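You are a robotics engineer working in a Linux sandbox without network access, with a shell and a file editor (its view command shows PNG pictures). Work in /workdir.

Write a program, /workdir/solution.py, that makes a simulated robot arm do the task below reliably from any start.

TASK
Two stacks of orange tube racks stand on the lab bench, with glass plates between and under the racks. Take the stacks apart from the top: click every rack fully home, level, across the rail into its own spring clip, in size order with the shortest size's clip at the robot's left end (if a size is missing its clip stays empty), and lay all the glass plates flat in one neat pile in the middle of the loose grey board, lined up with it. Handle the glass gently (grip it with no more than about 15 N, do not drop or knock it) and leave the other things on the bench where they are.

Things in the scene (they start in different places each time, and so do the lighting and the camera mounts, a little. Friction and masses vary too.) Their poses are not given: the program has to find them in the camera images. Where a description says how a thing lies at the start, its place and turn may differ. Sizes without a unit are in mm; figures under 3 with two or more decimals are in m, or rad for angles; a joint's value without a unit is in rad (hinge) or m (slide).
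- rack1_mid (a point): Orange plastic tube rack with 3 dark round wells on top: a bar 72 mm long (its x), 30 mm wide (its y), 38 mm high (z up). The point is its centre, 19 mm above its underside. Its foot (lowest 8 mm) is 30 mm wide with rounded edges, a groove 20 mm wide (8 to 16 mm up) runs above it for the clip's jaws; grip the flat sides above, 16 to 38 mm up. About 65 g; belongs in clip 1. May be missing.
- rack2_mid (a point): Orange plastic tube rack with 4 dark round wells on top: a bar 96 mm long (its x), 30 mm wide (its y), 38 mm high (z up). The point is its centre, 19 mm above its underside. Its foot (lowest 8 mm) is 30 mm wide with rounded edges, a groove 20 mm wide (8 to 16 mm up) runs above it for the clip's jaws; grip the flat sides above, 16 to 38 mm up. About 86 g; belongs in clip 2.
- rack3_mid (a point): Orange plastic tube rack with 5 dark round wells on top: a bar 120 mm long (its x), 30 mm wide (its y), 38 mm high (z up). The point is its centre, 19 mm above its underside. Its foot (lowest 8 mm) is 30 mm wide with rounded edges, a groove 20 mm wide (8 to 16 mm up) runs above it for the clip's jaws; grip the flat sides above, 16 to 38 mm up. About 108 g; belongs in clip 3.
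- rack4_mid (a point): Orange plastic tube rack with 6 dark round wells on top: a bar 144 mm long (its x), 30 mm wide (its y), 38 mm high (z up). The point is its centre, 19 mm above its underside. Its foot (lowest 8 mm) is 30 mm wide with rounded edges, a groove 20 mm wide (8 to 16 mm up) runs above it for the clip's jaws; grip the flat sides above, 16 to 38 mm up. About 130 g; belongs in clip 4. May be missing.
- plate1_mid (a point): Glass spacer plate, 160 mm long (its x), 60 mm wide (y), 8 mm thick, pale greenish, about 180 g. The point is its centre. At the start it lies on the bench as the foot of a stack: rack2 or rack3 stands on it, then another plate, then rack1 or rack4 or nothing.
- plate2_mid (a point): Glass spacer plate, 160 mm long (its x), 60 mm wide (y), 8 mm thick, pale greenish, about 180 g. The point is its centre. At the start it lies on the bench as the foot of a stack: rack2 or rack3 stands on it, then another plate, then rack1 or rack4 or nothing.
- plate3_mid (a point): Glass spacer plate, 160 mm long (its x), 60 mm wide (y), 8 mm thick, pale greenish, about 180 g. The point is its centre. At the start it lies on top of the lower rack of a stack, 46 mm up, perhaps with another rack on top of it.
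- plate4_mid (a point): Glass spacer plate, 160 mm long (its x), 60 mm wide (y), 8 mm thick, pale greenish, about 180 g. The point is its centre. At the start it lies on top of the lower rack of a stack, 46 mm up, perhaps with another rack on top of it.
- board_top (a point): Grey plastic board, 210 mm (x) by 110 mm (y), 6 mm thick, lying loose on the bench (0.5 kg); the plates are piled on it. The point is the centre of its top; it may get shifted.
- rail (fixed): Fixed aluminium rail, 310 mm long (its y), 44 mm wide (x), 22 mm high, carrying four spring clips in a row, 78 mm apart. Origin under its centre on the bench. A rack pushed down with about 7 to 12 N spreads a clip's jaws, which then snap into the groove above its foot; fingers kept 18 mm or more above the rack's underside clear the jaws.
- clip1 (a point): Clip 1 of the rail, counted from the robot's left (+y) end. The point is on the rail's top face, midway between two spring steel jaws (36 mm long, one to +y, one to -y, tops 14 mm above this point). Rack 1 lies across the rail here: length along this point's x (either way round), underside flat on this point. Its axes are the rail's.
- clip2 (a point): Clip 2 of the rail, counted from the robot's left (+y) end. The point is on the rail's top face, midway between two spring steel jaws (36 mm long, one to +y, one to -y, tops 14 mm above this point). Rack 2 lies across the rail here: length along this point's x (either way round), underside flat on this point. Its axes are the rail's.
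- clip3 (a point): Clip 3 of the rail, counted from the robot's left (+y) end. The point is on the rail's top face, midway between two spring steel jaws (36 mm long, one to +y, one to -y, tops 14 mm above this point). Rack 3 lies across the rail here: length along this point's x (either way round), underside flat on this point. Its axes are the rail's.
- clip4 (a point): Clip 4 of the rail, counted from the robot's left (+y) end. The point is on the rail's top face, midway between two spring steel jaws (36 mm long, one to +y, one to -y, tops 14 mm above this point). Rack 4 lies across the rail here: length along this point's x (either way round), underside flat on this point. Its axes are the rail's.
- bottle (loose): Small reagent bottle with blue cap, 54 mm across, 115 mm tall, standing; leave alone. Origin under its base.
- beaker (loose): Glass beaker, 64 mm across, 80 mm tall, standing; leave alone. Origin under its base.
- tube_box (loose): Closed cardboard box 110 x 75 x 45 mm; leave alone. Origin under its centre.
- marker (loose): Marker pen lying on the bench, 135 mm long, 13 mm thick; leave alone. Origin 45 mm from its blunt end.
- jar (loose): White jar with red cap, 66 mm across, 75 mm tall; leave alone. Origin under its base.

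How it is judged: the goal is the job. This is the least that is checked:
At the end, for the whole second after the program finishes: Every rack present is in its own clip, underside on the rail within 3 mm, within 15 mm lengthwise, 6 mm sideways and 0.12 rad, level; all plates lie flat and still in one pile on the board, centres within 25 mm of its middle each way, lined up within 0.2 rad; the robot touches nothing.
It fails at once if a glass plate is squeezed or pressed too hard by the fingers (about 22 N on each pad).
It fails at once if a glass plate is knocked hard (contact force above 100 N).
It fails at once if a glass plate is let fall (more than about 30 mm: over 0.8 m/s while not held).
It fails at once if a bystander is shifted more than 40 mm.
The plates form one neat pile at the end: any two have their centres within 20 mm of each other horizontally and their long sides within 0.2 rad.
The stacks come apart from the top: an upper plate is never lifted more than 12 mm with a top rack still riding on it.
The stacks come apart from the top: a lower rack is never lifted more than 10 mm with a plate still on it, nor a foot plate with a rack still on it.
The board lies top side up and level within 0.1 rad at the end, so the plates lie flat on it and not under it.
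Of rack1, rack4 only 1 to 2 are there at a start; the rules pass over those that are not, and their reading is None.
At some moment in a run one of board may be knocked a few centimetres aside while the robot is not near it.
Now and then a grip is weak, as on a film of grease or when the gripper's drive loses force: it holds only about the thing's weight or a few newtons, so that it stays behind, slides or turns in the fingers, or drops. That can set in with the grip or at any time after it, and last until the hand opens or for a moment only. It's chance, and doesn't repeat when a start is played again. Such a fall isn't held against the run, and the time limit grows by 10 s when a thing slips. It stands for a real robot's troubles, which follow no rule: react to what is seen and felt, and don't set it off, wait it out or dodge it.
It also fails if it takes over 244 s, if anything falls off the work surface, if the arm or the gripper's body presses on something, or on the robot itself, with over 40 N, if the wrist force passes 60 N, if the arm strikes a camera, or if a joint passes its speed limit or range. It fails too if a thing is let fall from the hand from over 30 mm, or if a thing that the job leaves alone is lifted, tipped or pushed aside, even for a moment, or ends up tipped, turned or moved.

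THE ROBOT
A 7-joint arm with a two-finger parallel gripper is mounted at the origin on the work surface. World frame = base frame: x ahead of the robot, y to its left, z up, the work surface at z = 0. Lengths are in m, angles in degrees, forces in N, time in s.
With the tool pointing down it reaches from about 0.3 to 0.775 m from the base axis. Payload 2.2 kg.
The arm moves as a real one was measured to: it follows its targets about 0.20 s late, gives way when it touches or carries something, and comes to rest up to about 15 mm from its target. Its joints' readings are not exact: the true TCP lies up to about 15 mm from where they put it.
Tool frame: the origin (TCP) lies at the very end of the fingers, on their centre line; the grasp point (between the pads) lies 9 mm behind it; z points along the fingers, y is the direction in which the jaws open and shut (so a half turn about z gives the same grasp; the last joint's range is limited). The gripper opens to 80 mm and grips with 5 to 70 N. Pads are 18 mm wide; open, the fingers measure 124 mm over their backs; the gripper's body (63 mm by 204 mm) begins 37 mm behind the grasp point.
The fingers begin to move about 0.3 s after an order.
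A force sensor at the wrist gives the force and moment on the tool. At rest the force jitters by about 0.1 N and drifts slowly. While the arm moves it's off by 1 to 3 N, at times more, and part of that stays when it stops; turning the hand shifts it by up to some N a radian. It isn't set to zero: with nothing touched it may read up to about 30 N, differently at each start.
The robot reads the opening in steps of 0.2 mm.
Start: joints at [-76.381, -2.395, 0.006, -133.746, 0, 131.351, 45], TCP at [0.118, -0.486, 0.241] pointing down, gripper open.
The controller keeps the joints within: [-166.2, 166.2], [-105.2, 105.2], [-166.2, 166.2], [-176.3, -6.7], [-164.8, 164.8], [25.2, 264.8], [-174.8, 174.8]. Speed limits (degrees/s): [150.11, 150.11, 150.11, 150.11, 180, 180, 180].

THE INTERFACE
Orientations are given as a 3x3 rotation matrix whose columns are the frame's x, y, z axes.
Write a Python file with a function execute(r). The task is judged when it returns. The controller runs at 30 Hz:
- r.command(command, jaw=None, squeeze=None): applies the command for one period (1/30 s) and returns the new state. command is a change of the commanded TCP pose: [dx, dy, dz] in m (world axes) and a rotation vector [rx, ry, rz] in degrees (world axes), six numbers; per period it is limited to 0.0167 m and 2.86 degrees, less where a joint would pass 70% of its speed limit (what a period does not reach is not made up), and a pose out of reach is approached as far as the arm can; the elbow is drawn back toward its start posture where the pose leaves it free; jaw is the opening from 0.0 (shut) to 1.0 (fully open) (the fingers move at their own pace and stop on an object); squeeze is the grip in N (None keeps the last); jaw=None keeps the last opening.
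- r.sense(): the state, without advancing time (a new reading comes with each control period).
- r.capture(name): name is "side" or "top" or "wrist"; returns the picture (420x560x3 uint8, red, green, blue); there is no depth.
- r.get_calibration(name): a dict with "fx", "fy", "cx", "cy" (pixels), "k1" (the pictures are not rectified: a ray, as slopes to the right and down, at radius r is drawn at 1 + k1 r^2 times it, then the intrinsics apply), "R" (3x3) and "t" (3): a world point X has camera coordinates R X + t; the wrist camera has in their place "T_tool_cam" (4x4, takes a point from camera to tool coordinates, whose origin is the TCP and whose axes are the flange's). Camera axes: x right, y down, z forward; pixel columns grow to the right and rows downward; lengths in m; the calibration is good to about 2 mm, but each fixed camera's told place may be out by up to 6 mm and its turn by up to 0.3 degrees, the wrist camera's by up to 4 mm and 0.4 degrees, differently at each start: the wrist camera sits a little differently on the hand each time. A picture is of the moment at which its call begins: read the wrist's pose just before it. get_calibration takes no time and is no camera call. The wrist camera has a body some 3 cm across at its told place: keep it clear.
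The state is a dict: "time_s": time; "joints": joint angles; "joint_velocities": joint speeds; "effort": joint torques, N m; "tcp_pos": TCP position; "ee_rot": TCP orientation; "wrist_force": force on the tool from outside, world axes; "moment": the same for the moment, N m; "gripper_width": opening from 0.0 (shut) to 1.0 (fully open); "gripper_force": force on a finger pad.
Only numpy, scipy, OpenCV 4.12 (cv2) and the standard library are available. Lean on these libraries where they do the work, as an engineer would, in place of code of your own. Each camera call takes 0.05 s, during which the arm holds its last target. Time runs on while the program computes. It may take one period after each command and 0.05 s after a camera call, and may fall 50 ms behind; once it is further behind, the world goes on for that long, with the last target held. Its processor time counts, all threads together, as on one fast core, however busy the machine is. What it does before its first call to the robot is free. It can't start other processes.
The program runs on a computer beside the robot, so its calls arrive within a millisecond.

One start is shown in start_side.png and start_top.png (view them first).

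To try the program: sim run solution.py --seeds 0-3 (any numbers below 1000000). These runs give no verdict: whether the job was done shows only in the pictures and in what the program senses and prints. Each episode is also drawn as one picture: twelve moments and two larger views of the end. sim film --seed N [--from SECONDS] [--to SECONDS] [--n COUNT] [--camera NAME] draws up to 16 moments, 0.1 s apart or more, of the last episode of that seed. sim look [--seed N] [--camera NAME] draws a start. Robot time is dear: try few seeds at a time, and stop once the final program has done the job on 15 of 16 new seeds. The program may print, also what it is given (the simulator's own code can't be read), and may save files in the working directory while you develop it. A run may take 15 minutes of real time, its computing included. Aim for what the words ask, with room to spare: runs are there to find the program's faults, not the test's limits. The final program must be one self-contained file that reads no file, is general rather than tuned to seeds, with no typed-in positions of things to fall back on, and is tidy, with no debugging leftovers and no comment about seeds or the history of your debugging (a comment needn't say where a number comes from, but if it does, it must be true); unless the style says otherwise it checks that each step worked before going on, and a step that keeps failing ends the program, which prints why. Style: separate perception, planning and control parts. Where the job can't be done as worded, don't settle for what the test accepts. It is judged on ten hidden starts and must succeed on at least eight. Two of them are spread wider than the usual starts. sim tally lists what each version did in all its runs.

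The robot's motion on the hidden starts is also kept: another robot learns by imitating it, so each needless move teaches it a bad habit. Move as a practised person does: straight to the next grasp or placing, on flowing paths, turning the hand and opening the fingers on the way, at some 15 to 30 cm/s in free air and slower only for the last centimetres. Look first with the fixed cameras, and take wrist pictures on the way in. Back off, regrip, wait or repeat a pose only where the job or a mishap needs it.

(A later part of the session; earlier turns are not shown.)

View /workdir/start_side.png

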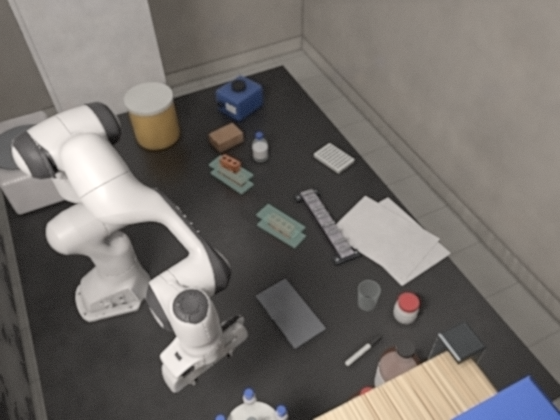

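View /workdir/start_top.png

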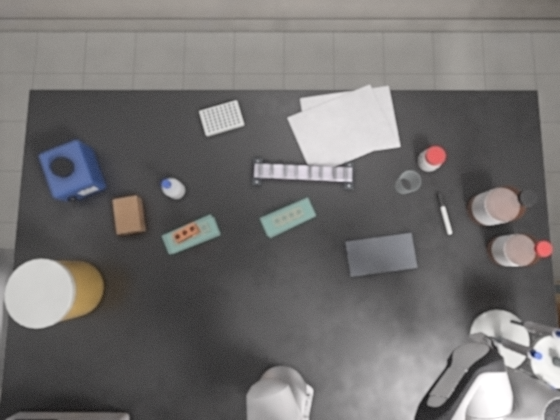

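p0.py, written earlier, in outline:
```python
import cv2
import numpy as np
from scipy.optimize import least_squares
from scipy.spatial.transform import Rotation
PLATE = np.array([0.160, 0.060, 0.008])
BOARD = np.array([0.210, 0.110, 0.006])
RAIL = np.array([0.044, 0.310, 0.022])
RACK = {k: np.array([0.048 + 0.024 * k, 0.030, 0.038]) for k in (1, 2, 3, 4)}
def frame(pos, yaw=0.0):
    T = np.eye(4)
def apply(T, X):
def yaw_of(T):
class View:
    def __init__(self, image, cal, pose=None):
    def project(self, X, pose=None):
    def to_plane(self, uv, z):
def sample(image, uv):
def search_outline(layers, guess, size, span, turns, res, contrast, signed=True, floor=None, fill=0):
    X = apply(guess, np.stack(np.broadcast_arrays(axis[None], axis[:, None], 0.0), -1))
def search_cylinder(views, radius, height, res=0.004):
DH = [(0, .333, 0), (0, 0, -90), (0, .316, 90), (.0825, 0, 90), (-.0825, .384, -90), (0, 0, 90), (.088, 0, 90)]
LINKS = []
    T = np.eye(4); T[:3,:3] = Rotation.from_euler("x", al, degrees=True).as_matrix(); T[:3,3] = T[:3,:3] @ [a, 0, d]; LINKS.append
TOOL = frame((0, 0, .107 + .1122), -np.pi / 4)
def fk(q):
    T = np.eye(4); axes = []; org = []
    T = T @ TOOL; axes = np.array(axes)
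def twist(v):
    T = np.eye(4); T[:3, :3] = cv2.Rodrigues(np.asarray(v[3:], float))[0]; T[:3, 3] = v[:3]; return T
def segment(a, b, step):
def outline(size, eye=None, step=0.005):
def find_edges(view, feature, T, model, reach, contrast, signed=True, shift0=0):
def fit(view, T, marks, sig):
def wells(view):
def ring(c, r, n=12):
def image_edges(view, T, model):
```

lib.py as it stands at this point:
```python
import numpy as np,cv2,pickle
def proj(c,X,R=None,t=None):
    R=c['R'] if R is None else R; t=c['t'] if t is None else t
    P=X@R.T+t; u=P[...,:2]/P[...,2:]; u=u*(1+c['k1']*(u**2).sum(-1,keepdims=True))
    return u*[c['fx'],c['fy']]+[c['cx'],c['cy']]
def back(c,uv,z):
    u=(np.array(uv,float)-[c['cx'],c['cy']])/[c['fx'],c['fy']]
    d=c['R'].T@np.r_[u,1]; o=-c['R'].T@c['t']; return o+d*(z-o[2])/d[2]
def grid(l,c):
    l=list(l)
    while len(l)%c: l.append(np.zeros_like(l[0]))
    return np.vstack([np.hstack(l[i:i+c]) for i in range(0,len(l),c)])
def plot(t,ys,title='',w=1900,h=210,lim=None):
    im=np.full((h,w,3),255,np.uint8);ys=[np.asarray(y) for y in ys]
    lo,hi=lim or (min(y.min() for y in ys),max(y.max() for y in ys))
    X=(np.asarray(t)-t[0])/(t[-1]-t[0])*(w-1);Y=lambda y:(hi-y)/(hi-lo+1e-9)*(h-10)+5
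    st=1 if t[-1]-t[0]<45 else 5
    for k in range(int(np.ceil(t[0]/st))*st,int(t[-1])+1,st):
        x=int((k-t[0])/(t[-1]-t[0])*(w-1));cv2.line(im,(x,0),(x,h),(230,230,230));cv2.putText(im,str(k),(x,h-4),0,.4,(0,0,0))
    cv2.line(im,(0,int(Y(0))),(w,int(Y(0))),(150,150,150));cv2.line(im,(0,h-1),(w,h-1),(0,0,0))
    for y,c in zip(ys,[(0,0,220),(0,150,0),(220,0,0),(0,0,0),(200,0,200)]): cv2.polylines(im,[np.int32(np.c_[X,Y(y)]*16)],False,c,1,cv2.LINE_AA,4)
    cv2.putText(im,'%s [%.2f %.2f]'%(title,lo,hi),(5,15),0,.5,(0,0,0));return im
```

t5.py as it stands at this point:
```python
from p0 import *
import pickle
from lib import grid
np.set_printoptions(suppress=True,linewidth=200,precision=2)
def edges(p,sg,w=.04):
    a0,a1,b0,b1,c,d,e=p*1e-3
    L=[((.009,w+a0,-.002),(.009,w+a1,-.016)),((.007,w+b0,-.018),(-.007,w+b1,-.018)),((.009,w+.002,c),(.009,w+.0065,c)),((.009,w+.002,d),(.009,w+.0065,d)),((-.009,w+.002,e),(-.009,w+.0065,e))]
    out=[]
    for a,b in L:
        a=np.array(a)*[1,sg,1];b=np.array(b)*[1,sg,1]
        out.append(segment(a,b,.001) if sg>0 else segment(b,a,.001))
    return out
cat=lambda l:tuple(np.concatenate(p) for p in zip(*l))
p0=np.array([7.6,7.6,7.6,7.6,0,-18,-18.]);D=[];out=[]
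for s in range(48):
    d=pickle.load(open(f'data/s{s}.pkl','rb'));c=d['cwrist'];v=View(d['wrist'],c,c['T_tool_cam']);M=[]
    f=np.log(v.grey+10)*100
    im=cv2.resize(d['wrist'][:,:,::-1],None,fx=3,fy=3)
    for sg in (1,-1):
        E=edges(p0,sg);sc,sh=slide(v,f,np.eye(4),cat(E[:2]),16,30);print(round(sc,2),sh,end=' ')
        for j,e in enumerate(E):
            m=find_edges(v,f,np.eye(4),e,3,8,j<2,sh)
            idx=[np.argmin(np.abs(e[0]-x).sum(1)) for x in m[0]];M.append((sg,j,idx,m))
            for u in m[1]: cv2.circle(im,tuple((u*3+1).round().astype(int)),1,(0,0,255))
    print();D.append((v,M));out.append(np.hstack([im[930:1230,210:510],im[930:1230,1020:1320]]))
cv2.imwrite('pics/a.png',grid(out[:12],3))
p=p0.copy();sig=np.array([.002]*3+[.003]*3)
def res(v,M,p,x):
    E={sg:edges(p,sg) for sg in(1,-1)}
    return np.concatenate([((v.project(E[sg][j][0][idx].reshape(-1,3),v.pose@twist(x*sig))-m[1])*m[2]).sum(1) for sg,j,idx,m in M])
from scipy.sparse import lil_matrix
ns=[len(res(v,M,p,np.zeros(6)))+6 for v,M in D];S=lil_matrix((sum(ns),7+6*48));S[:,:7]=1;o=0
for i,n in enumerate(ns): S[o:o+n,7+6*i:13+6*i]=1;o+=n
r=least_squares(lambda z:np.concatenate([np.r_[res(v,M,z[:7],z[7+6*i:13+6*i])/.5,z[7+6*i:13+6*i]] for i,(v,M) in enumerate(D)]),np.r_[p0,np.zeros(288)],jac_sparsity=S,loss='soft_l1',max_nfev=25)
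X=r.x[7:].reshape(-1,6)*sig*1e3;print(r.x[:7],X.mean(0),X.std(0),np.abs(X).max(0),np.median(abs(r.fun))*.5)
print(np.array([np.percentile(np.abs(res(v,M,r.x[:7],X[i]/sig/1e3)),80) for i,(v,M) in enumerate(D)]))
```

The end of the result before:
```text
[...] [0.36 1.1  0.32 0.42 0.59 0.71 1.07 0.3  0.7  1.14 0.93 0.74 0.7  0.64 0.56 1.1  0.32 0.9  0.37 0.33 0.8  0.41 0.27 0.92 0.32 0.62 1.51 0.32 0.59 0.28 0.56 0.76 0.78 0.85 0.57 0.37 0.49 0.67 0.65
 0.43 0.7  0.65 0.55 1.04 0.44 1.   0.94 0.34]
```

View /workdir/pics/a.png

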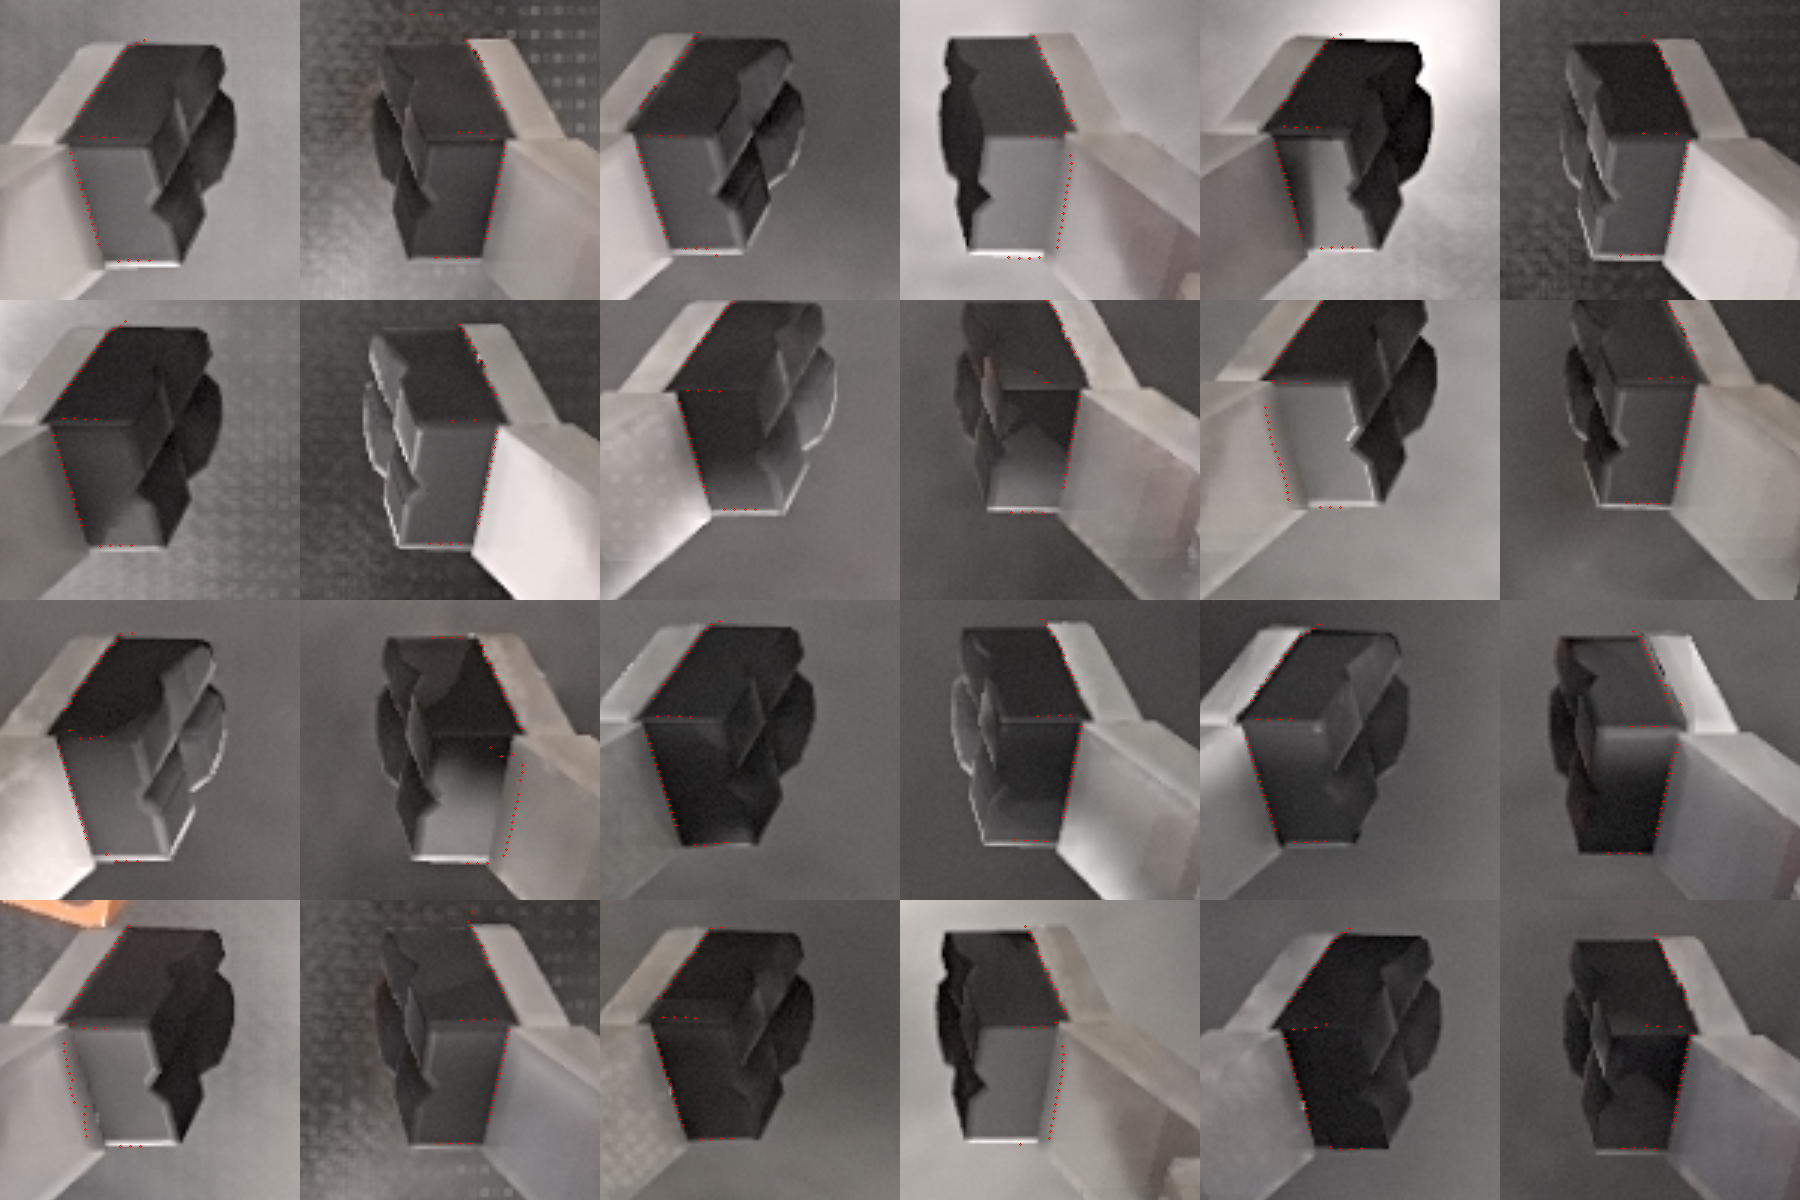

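```bash
cd /workdir; python3 - <<'E'
s=open('t5.py').read()
s=s.replace("p0=np.array([7.6,7.6,7.6,7.6,0,-18,-18.])","import sys;p0=np.array(eval(sys.argv[1]))")
s=s.replace("(.009,w+a1,-.016)","(.009,w+a1,-.015)").replace("-.018),(-.007,w+b1,-.018)","-.0165),(-.007,w+b1,-.0165)")
s=s.replace("""    for sg in (1,-1):
        E=edges(p0,sg);sc,sh=slide(v,f,np.eye(4),cat(E[:2]),16,30);print(round(sc,2),sh,end=' ')
""","""    k=np.arange(-7,8)*.0008;off=np.stack(np.meshgrid(k,k,k),-1).reshape(-1,3);sc=0
    for j,signed in ((slice(0,2),1),(slice(2,5),0)):
        mod=cat(edges(p0,1)[j]+edges(p0,-1)[j]);_,_,n=image_edges(v,np.eye(4),mod)
        at=v.project(mod[0]+off[:,None]);st=sample(f,at+1.5*n)-sample(f,at-1.5*n)
        sc=sc+((st if signed else abs(st))/(abs(st)+30)).sum(1)
    T0=frame(off[sc.argmax()]);print(round(sc.max()),T0[:3,3]*1e3,end='');sh=0
    for sg in (1,-1):
        E=edges(p0,sg)
""").replace("find_edges(v,f,np.eye(4),e,3","find_edges(v,f,T0,e,2").replace("out[:12],3","out[:18],3").replace("max_nfev=25","max_nfev=60,x_scale='jac'")
open('t5.py','w').write(s)
E
python3 t5.py "[9.4,9.6,7.9,7.9,0.3,-16.3,-16.3]" | awk 'NR<=48{printf "%s | ",$0;next}{print}'
```

View /workdir/pics/a.png

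```text
38 [-2.4  0.8 -3.2] | 37 [-1.6 -3.2 -2.4] | 45 [-3.2 -0.8 -0.8] | 44 [ 0.  -0.8 -3.2] | 46 [ 0.  -0.8  2.4] | 42 [2.4 0.  0. ] | 40 [ 0.   0.8 -4. ] | 47 [-0.8 -1.6 -2.4] | 45 [-0.8 -2.4 -1.6] | 39 [-0.8  0.8 -2.4] | 42 [-2.4 -3.2  0.8] | 52 [-3.2  0.   0. ] | 39 [-5.6  2.4  3.2] | 41 [ 0.   0.8 -3.2] | 44 [-2.4  0.  -2.4] | 36 [ 0. -4. -4.] | 40 [-1.6 -1.6 -3.2] | 44 [ 2.4 -1.6 -3.2] | 41 [-1.6  0.  -4. ] | 42 [-1.6 -3.2 -1.6] | 46 [ 0.  -0.8 -2.4] | 50 [ 0.8 -0.8 -1.6] | 44 [-1.6  0.   0. ] | 43 [ 0.  -0.8 -4. ] | 45 [ 2.4 -4.   0.8] | 45 [-1.6 -3.2 -1.6] | 40 [-3.2 -1.6 -2.4] | 45 [-0.8  1.6  0. ] | 45 [ 0.8 -2.4  0.8] | 42 [-2.4 -0.8 -3.2] | 38 [-3.2 -0.8  0. ] | 46 [ 2.4  1.6 -0.8] | 43 [ 0.  -1.6 -3.2] | 36 [ 3.2  0.  -0.8] | 42 [-3.2 -2.4 -1.6] | 45 [-3.2  0.   1.6] | 47 [0.  0.8 0.8] | 40 [-1.6 -2.4  0.8] | 42 [-2.4  0.  -2.4] | 45 [ 1.6  0.8 -0.8] | 38 [-1.6 -3.2  0.8] | 47 [ 1.6 -0.8 -4. ] | 43 [-1.6 -2.4 -1.6] | 42 [ 1.6 -0.8 -1.6] | 47 [ 0.  -3.2 -4. ] | 39 [-2.4 -0.8 -0.8] | 36 [ 2.4 -0.8 -1.6] | 46 [ 0.8 -1.6  1.6] | [  9.87   9.89   7.98   7.94  -0.1  -15.38 -15.13] [ 1.04 -1.61  0.62  1.72  0.06  0.18] [1.51 1.87 1.97 7.   1.29 3.44] [ 4.17  4.95  5.64 25.88  3.11 16.55] 0.20220518482940922
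[0.42 0.56 0.34 0.41 0.3  0.7  0.25 0.34 0.36 0.5  0.42 0.28 0.92 0.43 0.87 0.21 0.57 0.52 0.41 0.37 0.35 0.42 0.41 0.84 0.37 0.31 0.28 0.45 0.27 0.2  0.51 0.42 0.45 0.84 0.49 0.3  0.41 0.72 0.55
 0.58 0.45 0.34 0.39 0.51 0.3  0.28 0.29 0.32]
```

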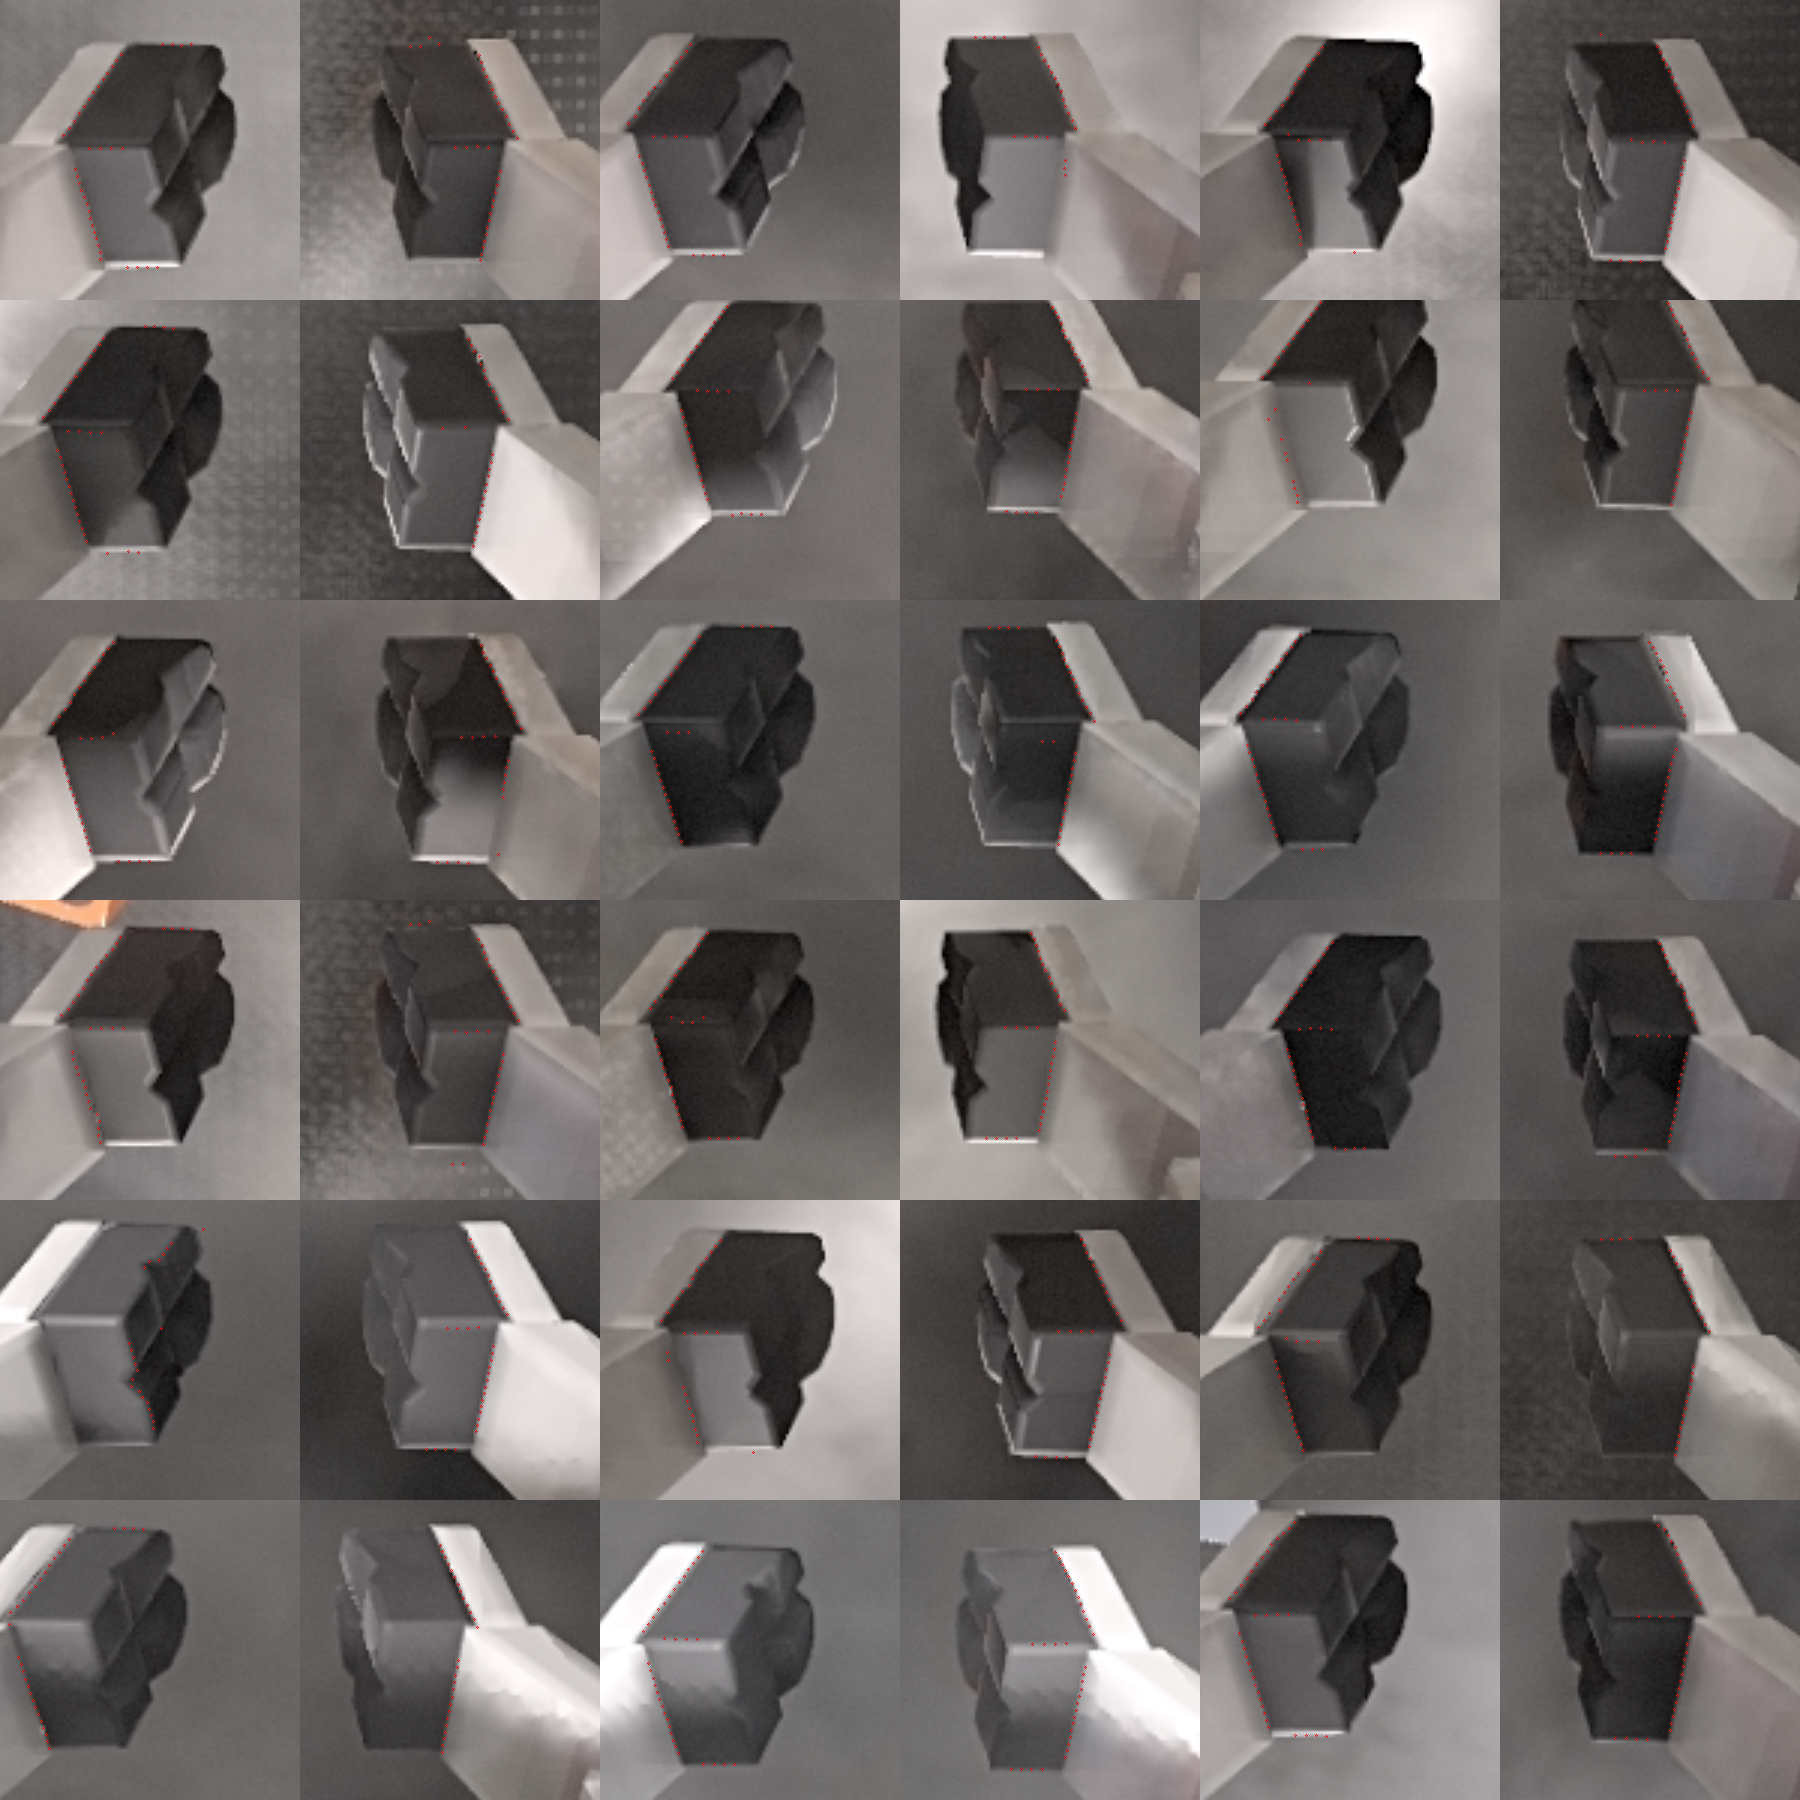

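```bash
cd /workdir; cat > t6.py <<'E'
from p0 import *
import pickle
from lib import grid
np.set_printoptions(suppress=True,linewidth=200,precision=2)
name='ex2';O=pickle.load(open('data/obs.pkl','rb'))[name]
log,pics,cal=pickle.load(open(f'data/{name}.pkl','rb'));c=cal['wrist']
O=[o for o in O if o[1]!=16];B=[];out=[]
for nm,i,m,G in O:
    if nm!='rail': continue
    s,im=pics[i];v=View(im,c,fk(np.radians(s['joints']))[0]@c['T_tool_cam']);v.clear[315:]=0
    P,_=fit(v,G,m,np.array([.01,.01,.01,.01,.01,.1]))
    for sx in (1,-1):
      for sy in (1,-1):
        ctr=np.array([sx*.033,sy*.147,-.011]);mod=ring(ctr,.004)
        sc,sh=slide(v,v.grey,P,mod,14,20)
        if sc>.3:
            e=find_edges(v,v.grey,P,mod,2,8,True,sh);print(i,sx,sy,round(sc,2),sh,len(e[0]))
            u=v.project(apply(P,ctr))+sh;out.append(cv2.resize(cv2.getRectSubPix(im,(40,40),tuple(u))[:,:,::-1],None,fx=4,fy=4))
            if sc>.55:B.append((i,ctr,e,G))
cv2.imwrite('pics/a.png',grid(out,10))
names=sorted({o[0] for o in O});v=View(pics[0][1],c,np.eye(4));f0=v.f.copy();c0=v.c.copy()
sig=np.r_[[.01]*7,[.0025]*3,[.004]*3,[.02,.02,.1]*len(names),[.01]*4,.02,3,3,.05,.002]
def f(x,sep=False):
    p=x*sig;R=[];v.f=f0*(1+p[-5]);v.c=c0+p[-4:-2]
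    def r(nm,i,X,uv,n,G):
        k=13+3*names.index(nm);T=G@frame((p[k],p[k+1],0),p[k+2])
        C=fk(np.radians(pics[i][0]['joints'])+p[:7])[0]@c['T_tool_cam']@twist(p[7:13])
        R.append(((v.project(apply(T,X),C)-uv)*n).sum(1)/.5)
    for nm,i,(X,uv,n),G in O:
        if 'rack' in nm: X=X*(1+p[-2])+[0,0,p[-1]]
        r(nm,i,X,uv,n,G)
    for i,ctr,(X,uv,n),G in B:
        r('rail',i,ctr+np.sign(ctr)*p[-9:-6]+(X-ctr)*(1+p[-6]/.004),uv,n,G)
    return R if sep else np.r_[np.concatenate(R),x]
r=least_squares(f,np.zeros(len(sig)),loss='cauchy');p=r.x*sig
sd=np.sqrt(np.diag(np.linalg.inv(r.jac.T@r.jac)))*sig
print(np.degrees(p[:7]),p[7:10]*1e3,np.degrees(p[10:13]),'\nbolt',p[-9:-5]*1e3,'f,c',p[-5]*100,p[-4:-2],'wells',p[-2]*100,p[-1]*1e3);print(sd[-5:]*[100,1,1,100,1e3])
print(np.array([np.median(abs(e))*.5 for e in f(r.x,True)]))
E
python3 t6.py
```

View /workdir/pics/a.png

```text
12 1 1 0.83 [ 2 -2] 12
12 -1 1 0.83 [0 1] 12
13 1 1 0.86 [-2 -2] 12
13 -1 1 0.84 [0 2] 12
14 1 1 0.86 [-3 -3] 12
14 -1 1 0.48 [-12 -10] 6
15 1 1 0.85 [-3 -1] 12
15 1 -1 0.81 [ 2 -3] 12
15 -1 1 0.71 [0 0] 12
15 -1 -1 0.5 [1 1] 11
17 1 -1 0.79 [ 2 -6] 12
17 -1 -1 0.47 [1 2] 8
18 1 -1 0.82 [ 0 -4] 12
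18 -1 -1 0.8 [1 2] 12
19 1 -1 0.82 [ 0 -3] 12
19 -1 -1 0.81 [1 2] 12
20 1 -1 0.83 [ 1 -6] 12
20 -1 -1 0.67 [2 1] 12
21 1 -1 0.86 [-3 -3] 12
21 -1 -1 0.81 [ 3 -2] 12
22 1 -1 0.87 [-4 -2] 12
22 -1 -1 0.84 [ 2 -2] 12
[-0.2   0.67  0.9  -0.07  2.14 -0.72 -0.97] [-0.05  1.23 -1.16] [ 0.47  0.54 -0.01] 
bolt [ 1.12  1.16  0.4  -0.18] f,c -0.18629998929306843 [ 1.65 -1.75] wells 0.566870059352241 0.6574134295530715
[0.16 0.35 0.55 0.33 0.26]
[0.1  0.27 0.9  0.14 0.14 0.24 0.26 0.24 0.18 0.11 0.22 0.18 0.23 0.23 0.16 0.22 0.22 0.19 0.23 0.25 0.24 0.38 0.16 0.19 0.09 0.2  0.15 0.58 0.11 0.51 0.26 0.27 0.23 0.39 0.26 0.14 0.37 0.17 0.17
 0.25 0.17]
```

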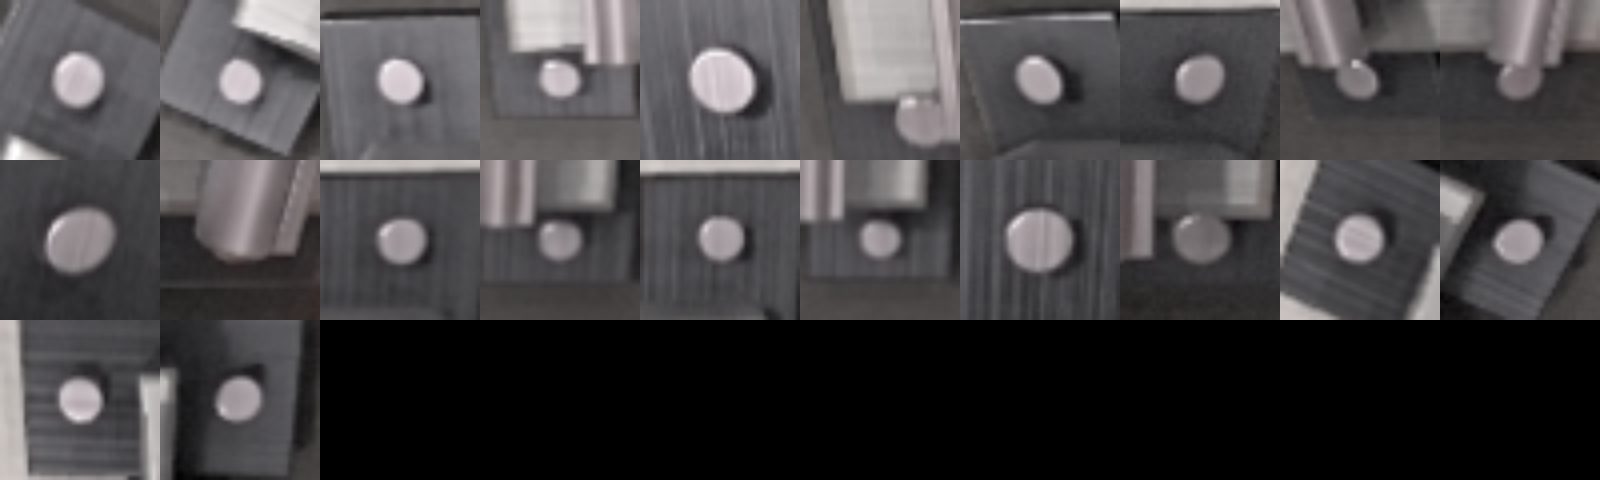

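```bash
cd /workdir; cat > t7.py <<'E'
from p0 import *
import pickle,time
from lib import grid
old=pickle.load(open('data/coarse.pkl','rb'));out=[];o2=[]
np.set_printoptions(suppress=True,linewidth=200,precision=2)
res=.004;xs,ys=np.arange(.2,.85,res),np.arange(-.6,.6,res)
def plan(v,f,z): return sample(f,v.project(np.stack(np.broadcast_arrays(xs[None],ys[:,None],z),-1)))
def kern(r):
    n=int((r+.02)/res)+1;k=np.mgrid[-n:n+1,-n:n+1]*res;rho=np.hypot(*k)
    a=(rho<r)*1.;b=((rho>r+.006)&(rho<r+.02))*1.
    return a/a.sum()-b/b.sum(),rho,2*np.arctan2(*k)
def peaks(sc):
    sc=sc.copy();o=[]
    for _ in range(2):
        _,t,_,at=cv2.minMaxLoc(sc);o.append((t,xs[at[0]],ys[at[1]]));cv2.circle(sc,at,15,0,-1)
    return o
for s in range(48):
    d=pickle.load(open(f'data/s{s}.pkl','rb'))
    vs=top,side=View(d['top'],d['ctop']),View(d['side'],d['cside']);t0=time.process_time()
    rail,board,pl=old[s]
    disc=lambda f,r,z:np.minimum(*[cv2.filter2D(plan(v,f(v),z),-1,kern(r)[0]) for v in vs])
    bot=peaks(disc(lambda v:np.maximum(v.blue,0),.013,.11))
    jar=peaks(disc(lambda v:np.maximum(-v.green-1.5*np.abs(v.green-v.blue),0),.033,.073))
    _,rho,a=kern(.032);rg=np.exp(-.5*((rho-.032)/.0024)**2);rg/=rg.sum();sc=0
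    for v in vs:
        g=cv2.GaussianBlur(v.grey+2*v.green,(0,0),.6)
        for z in (0,.08):
            f=plan(v,g,z);gx,gy=cv2.Sobel(f,-1,1,0,scale=.25),cv2.Sobel(f,-1,0,1,scale=.25);w=1/(gx*gx+gy*gy+4**2)
            sc=sc+cv2.filter2D((gx*gx-gy*gy)*w,-1,rg*np.cos(a))+cv2.filter2D(2*gx*gy*w,-1,rg*np.sin(a))
    sc=sc/4
    X=np.stack(np.broadcast_arrays(xs[None],ys[:,None],0.),-1)
    for T,size in [(rail,RAIL),(board,BOARD)]+[(p[1],PLATE) for p in pl]+[(frame((*b[0][1:],0)),np.ones(3)*.05) for b in (bot,jar)]:
        sc[np.linalg.norm(np.maximum(np.abs(apply(np.linalg.inv(T),X)[...,:2])-size[:2]/2,0),axis=-1)<.03]=0
    bk=peaks(sc)
    bs,bx=search_outline([(v,np.clip(-v.blue,0,None)) for v in vs],frame((.5,0,.045)),np.array([.11,.075,.045]),.55,np.radians(np.arange(-90,90,10)),.006,30,fill=40,floor=.5)
    im=d['top'][:,:,::-1].copy()
    for p,z,c in ((bot,.11,(255,0,0)),(jar,.075,(0,0,255)),(bk,.08,(0,255,0))): cv2.circle(im,tuple(top.project(np.r_[p[0][1:],z]).round().astype(int)),12,c,1)
    cv2.polylines(im,[top.project(apply(bx,np.array([[1,1,0],[1,-1,0],[-1,-1,0],[-1,1,0]])*[.055,.0375,0])).round().astype(np.int32)],True,(0,255,255))
    out.append(im[100:300,90:480])
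    print(s,np.array([k[0] for k in bot+jar+bk]),round(bs,2),round(time.process_time()-t0,2),np.array(bk[0][1:]),np.array(bot[0][1:]))
cv2.imwrite('pics/a.png',grid(out,5))
E
python3 t7.py
```

View /workdir/pics/a.png

```text
0 [42.04 16.88 72.71  5.81  0.55  0.22] 0.87 0.1 [ 0.6  -0.34] [0.64 0.37]
1 [46.42 19.55 69.94 11.39  0.5   0.23] 0.96 0.1 [ 0.6  -0.32] [0.68 0.37]
2 [34.5  12.45 60.84  7.1   0.36  0.32] 0.99 0.09 [ 0.74 -0.4 ] [0.66 0.33]
3 [34.46 16.73 55.71  8.78  0.4   0.29] 0.94 0.1 [ 0.63 -0.29] [0.63 0.36]
4 [42.25 17.56 54.47 16.13  0.58  0.24] 0.87 0.1 [ 0.65 -0.32] [0.64 0.33]
5 [46.8  15.99 69.36 13.56  0.52  0.32] 0.9 0.1 [ 0.6  -0.35] [0.6  0.39]
6 [45.16 14.45 56.63  4.15  0.5   0.27] 0.92 0.1 [ 0.59 -0.35] [0.66 0.35]
7 [46.95 13.83 48.76  6.67  0.47  0.28] 0.95 0.1 [ 0.6  -0.28] [0.67 0.32]
8 [31.88 10.79 58.11  4.56  0.57  0.27] 0.83 0.1 [ 0.62 -0.31] [0.67 0.3 ]
9 [29.5  10.3  52.42 10.84  0.44  0.29] 0.89 0.1 [ 0.65 -0.38] [0.63 0.36]
10 [39.82 14.12 57.55  8.25  0.4   0.29] 0.93 0.1 [ 0.64 -0.36] [0.65 0.32]
11 [38.82 12.77 51.82  8.12  0.48  0.26] 0.88 0.1 [ 0.63 -0.34] [0.66 0.36]
12 [38.64 14.72 56.72  7.11  0.4   0.21] 0.89 0.1 [ 0.66 -0.33] [0.66 0.36]
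13 [39.68 13.16 64.49  4.94  0.53  0.27] 0.9 0.1 [ 0.61 -0.31] [0.63 0.33]
14 [41.44 17.08 68.32  7.56  0.38  0.22] 0.86 0.1 [ 0.61 -0.33] [0.67 0.38]
15 [50.77 15.61 41.53 10.96  0.36  0.24] 0.79 0.1 [ 0.64 -0.3 ] [0.67 0.32]
16 [40.94 15.48 61.4  12.66  0.44  0.23] 0.89 0.09 [ 0.59 -0.35] [0.68 0.34]
17 [44.4  13.89 74.6  11.24  0.55  0.24] 0.93 0.09 [ 0.61 -0.35] [0.64 0.34]
18 [53.6  12.41 54.27 11.48  0.56  0.26] 0.87 0.1 [ 0.62 -0.3 ] [0.6  0.34]
19 [34.2  14.57 55.75 12.64  0.32  0.22] 0.79 0.1 [ 0.72 -0.38] [0.6  0.39]
20 [36.81 12.66 54.45  3.96  0.53  0.25] 0.81 0.09 [ 0.58 -0.28] [0.6  0.38]
21 [33.92 20.45 25.08  8.4   0.36  0.27] 0.88 0.09 [ 0.6  -0.33] [0.66 0.38]
22 [40.39 13.69 34.41  4.21  0.37  0.24] 0.93 0.09 [ 0.62 -0.33] [0.61 0.39]
23 [41.09 15.13 57.99 10.9   0.3   0.25] 0.89 0.09 [ 0.59 -0.34] [0.64 0.4 ]
24 [26.52 14.6  53.95  7.5   0.44  0.3 ] 0.96 0.09 [ 0.64 -0.35] [0.63 0.3 ]
25 [22.99 13.26 60.29 10.22  0.32  0.31] 0.85 0.09 [ 0.34 -0.25] [0.62 0.34]
26 [43.54 15.79 68.16  6.29  0.5   0.22] 0.95 0.09 [ 0.62 -0.33] [0.65 0.32]
27 [48.87 17.15 68.16 10.73  0.34  0.34] 0.96 0.09 [0.46 0.05] [0.64 0.31]
28 [31.06 16.54 70.35  8.94  0.38  0.3 ] 0.83 0.1 [ 0.6  -0.35] [0.6  0.48]
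29 [26.75 14.47 55.1  10.17  0.43  0.31] 0.93 0.1 [ 0.71 -0.45] [0.71 0.42]
30 [42.99 17.02 71.88  9.82  0.38  0.24] 0.85 0.09 [ 0.58 -0.29] [0.68 0.32]
31 [30.47 15.73 63.56 10.88  0.38  0.22] 0.84 0.09 [ 0.66 -0.31] [0.66 0.31]
32 [37.81 14.11 61.34  5.23  0.55  0.3 ] 0.98 0.1 [ 0.67 -0.38] [0.6  0.39]
33 [43.36 19.67 52.85  8.84  0.56  0.24] 0.97 0.1 [ 0.61 -0.37] [0.66 0.38]
34 [48.59 14.29 60.68  6.99  0.25  0.25] 0.88 0.09 [0.53 0.42] [0.66 0.36]
35 [44.04 14.77 62.43 10.18  0.52  0.2 ] 0.88 0.1 [ 0.66 -0.32] [0.64 0.35]
36 [47.12 18.36 56.98  4.51  0.46  0.26] 0.9 0.1 [ 0.62 -0.32] [0.63 0.37]
37 [44.8  13.93 76.19  7.51  0.44  0.23] 0.84 0.1 [ 0.69 -0.31] [0.63 0.28]
38 [44.76 21.16 57.59  4.15  0.32  0.3 ] 0.87 0.1 [0.44 0.27] [0.7  0.33]
39 [39.31 14.38 39.31  9.81  0.38  0.24] 0.89 0.1 [ 0.65 -0.34] [0.64 0.36]
40 [27.92 12.54 67.04  9.91  0.39  0.27] 0.81 0.1 [ 0.64 -0.32] [0.6 0.3]
41 [48.27 14.51 50.76  9.38  0.38  0.23] 0.92 0.1 [ 0.62 -0.34] [0.63 0.32]
42 [48.06 15.11 67.9  10.12  0.31  0.22] 0.87 0.1 [ 0.68 -0.38] [0.63 0.33]
43 [42.9  17.89 68.    5.87  0.45  0.21] 0.94 0.1 [ 0.66 -0.31] [0.67 0.4 ]
44 [20.73 17.11 53.54  7.61  0.46  0.25] 1.03 0.11 [ 0.75 -0.42] [0.68 0.3 ]
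45 [41.28 14.45 60.48  9.06  0.42  0.37] 0.93 0.1 [ 0.63 -0.33] [0.77 0.36]
46 [52.31 14.49 49.51  6.99  0.5   0.26] 0.93 0.1 [ 0.6  -0.37] [0.64 0.35]
47 [42.29 13.87 51.39 11.83  0.34  0.28] 0.99 0.09 [ 0.68 -0.33] [0.63 0.35]
```

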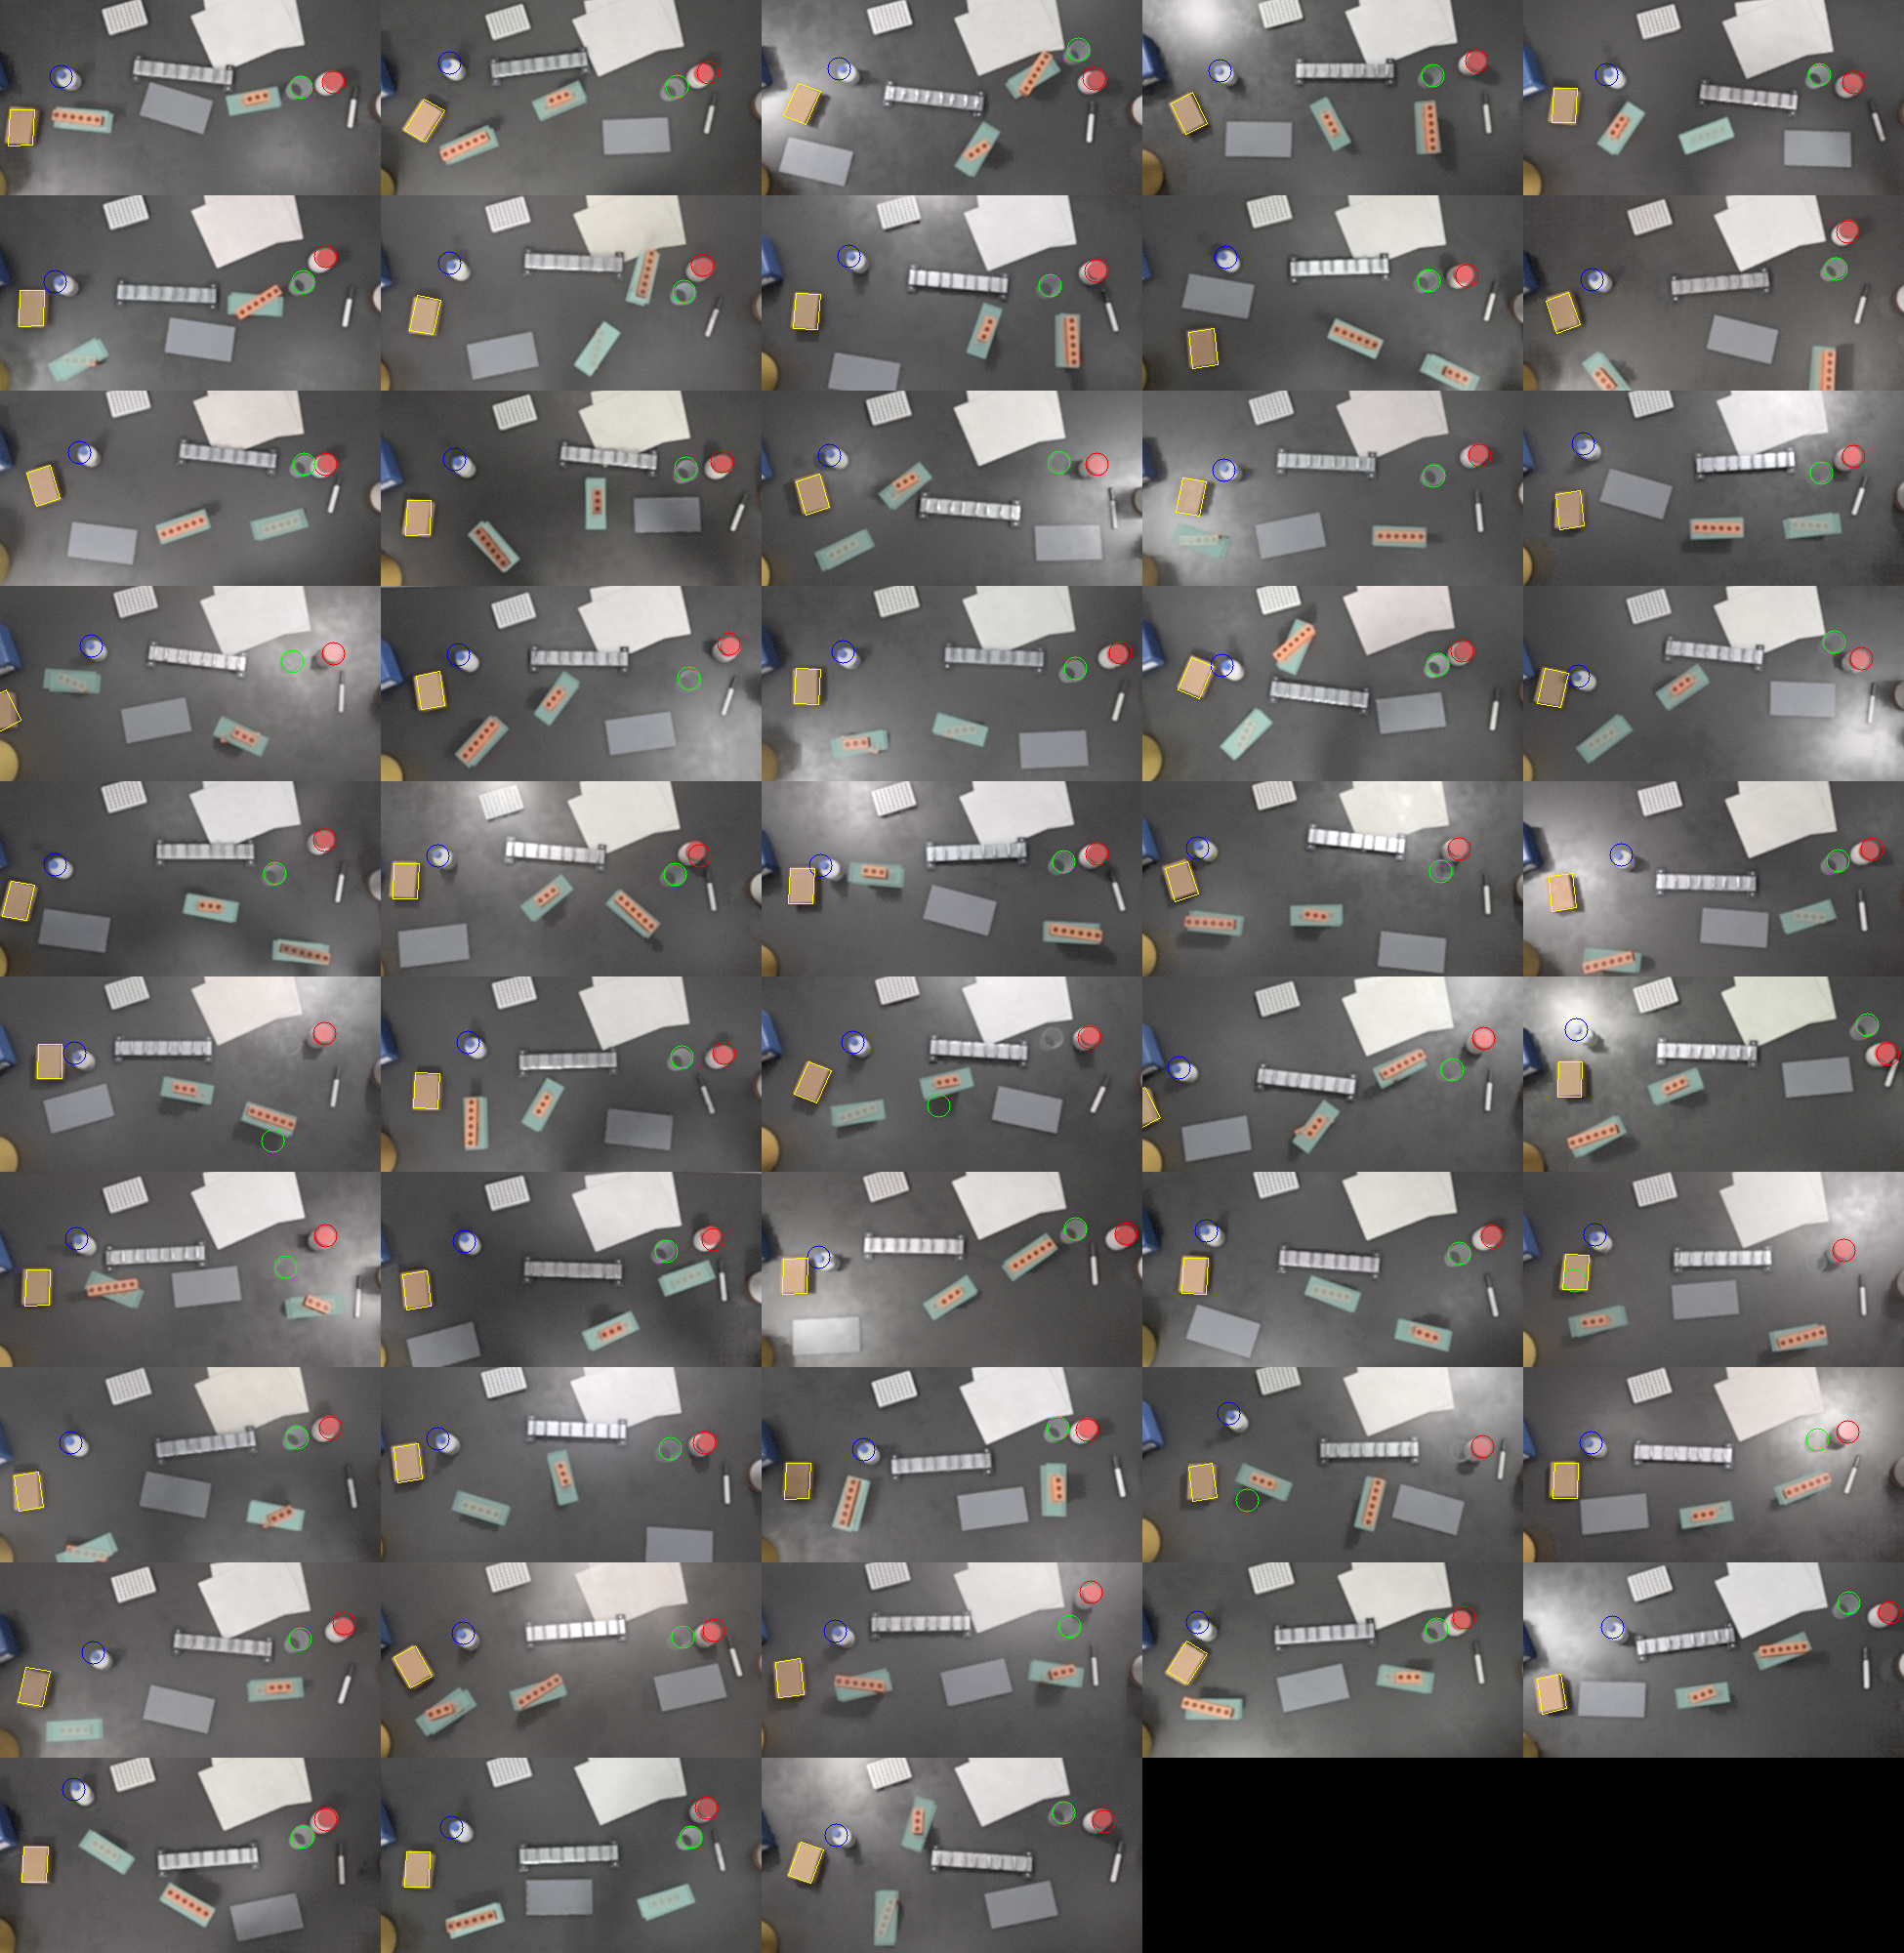

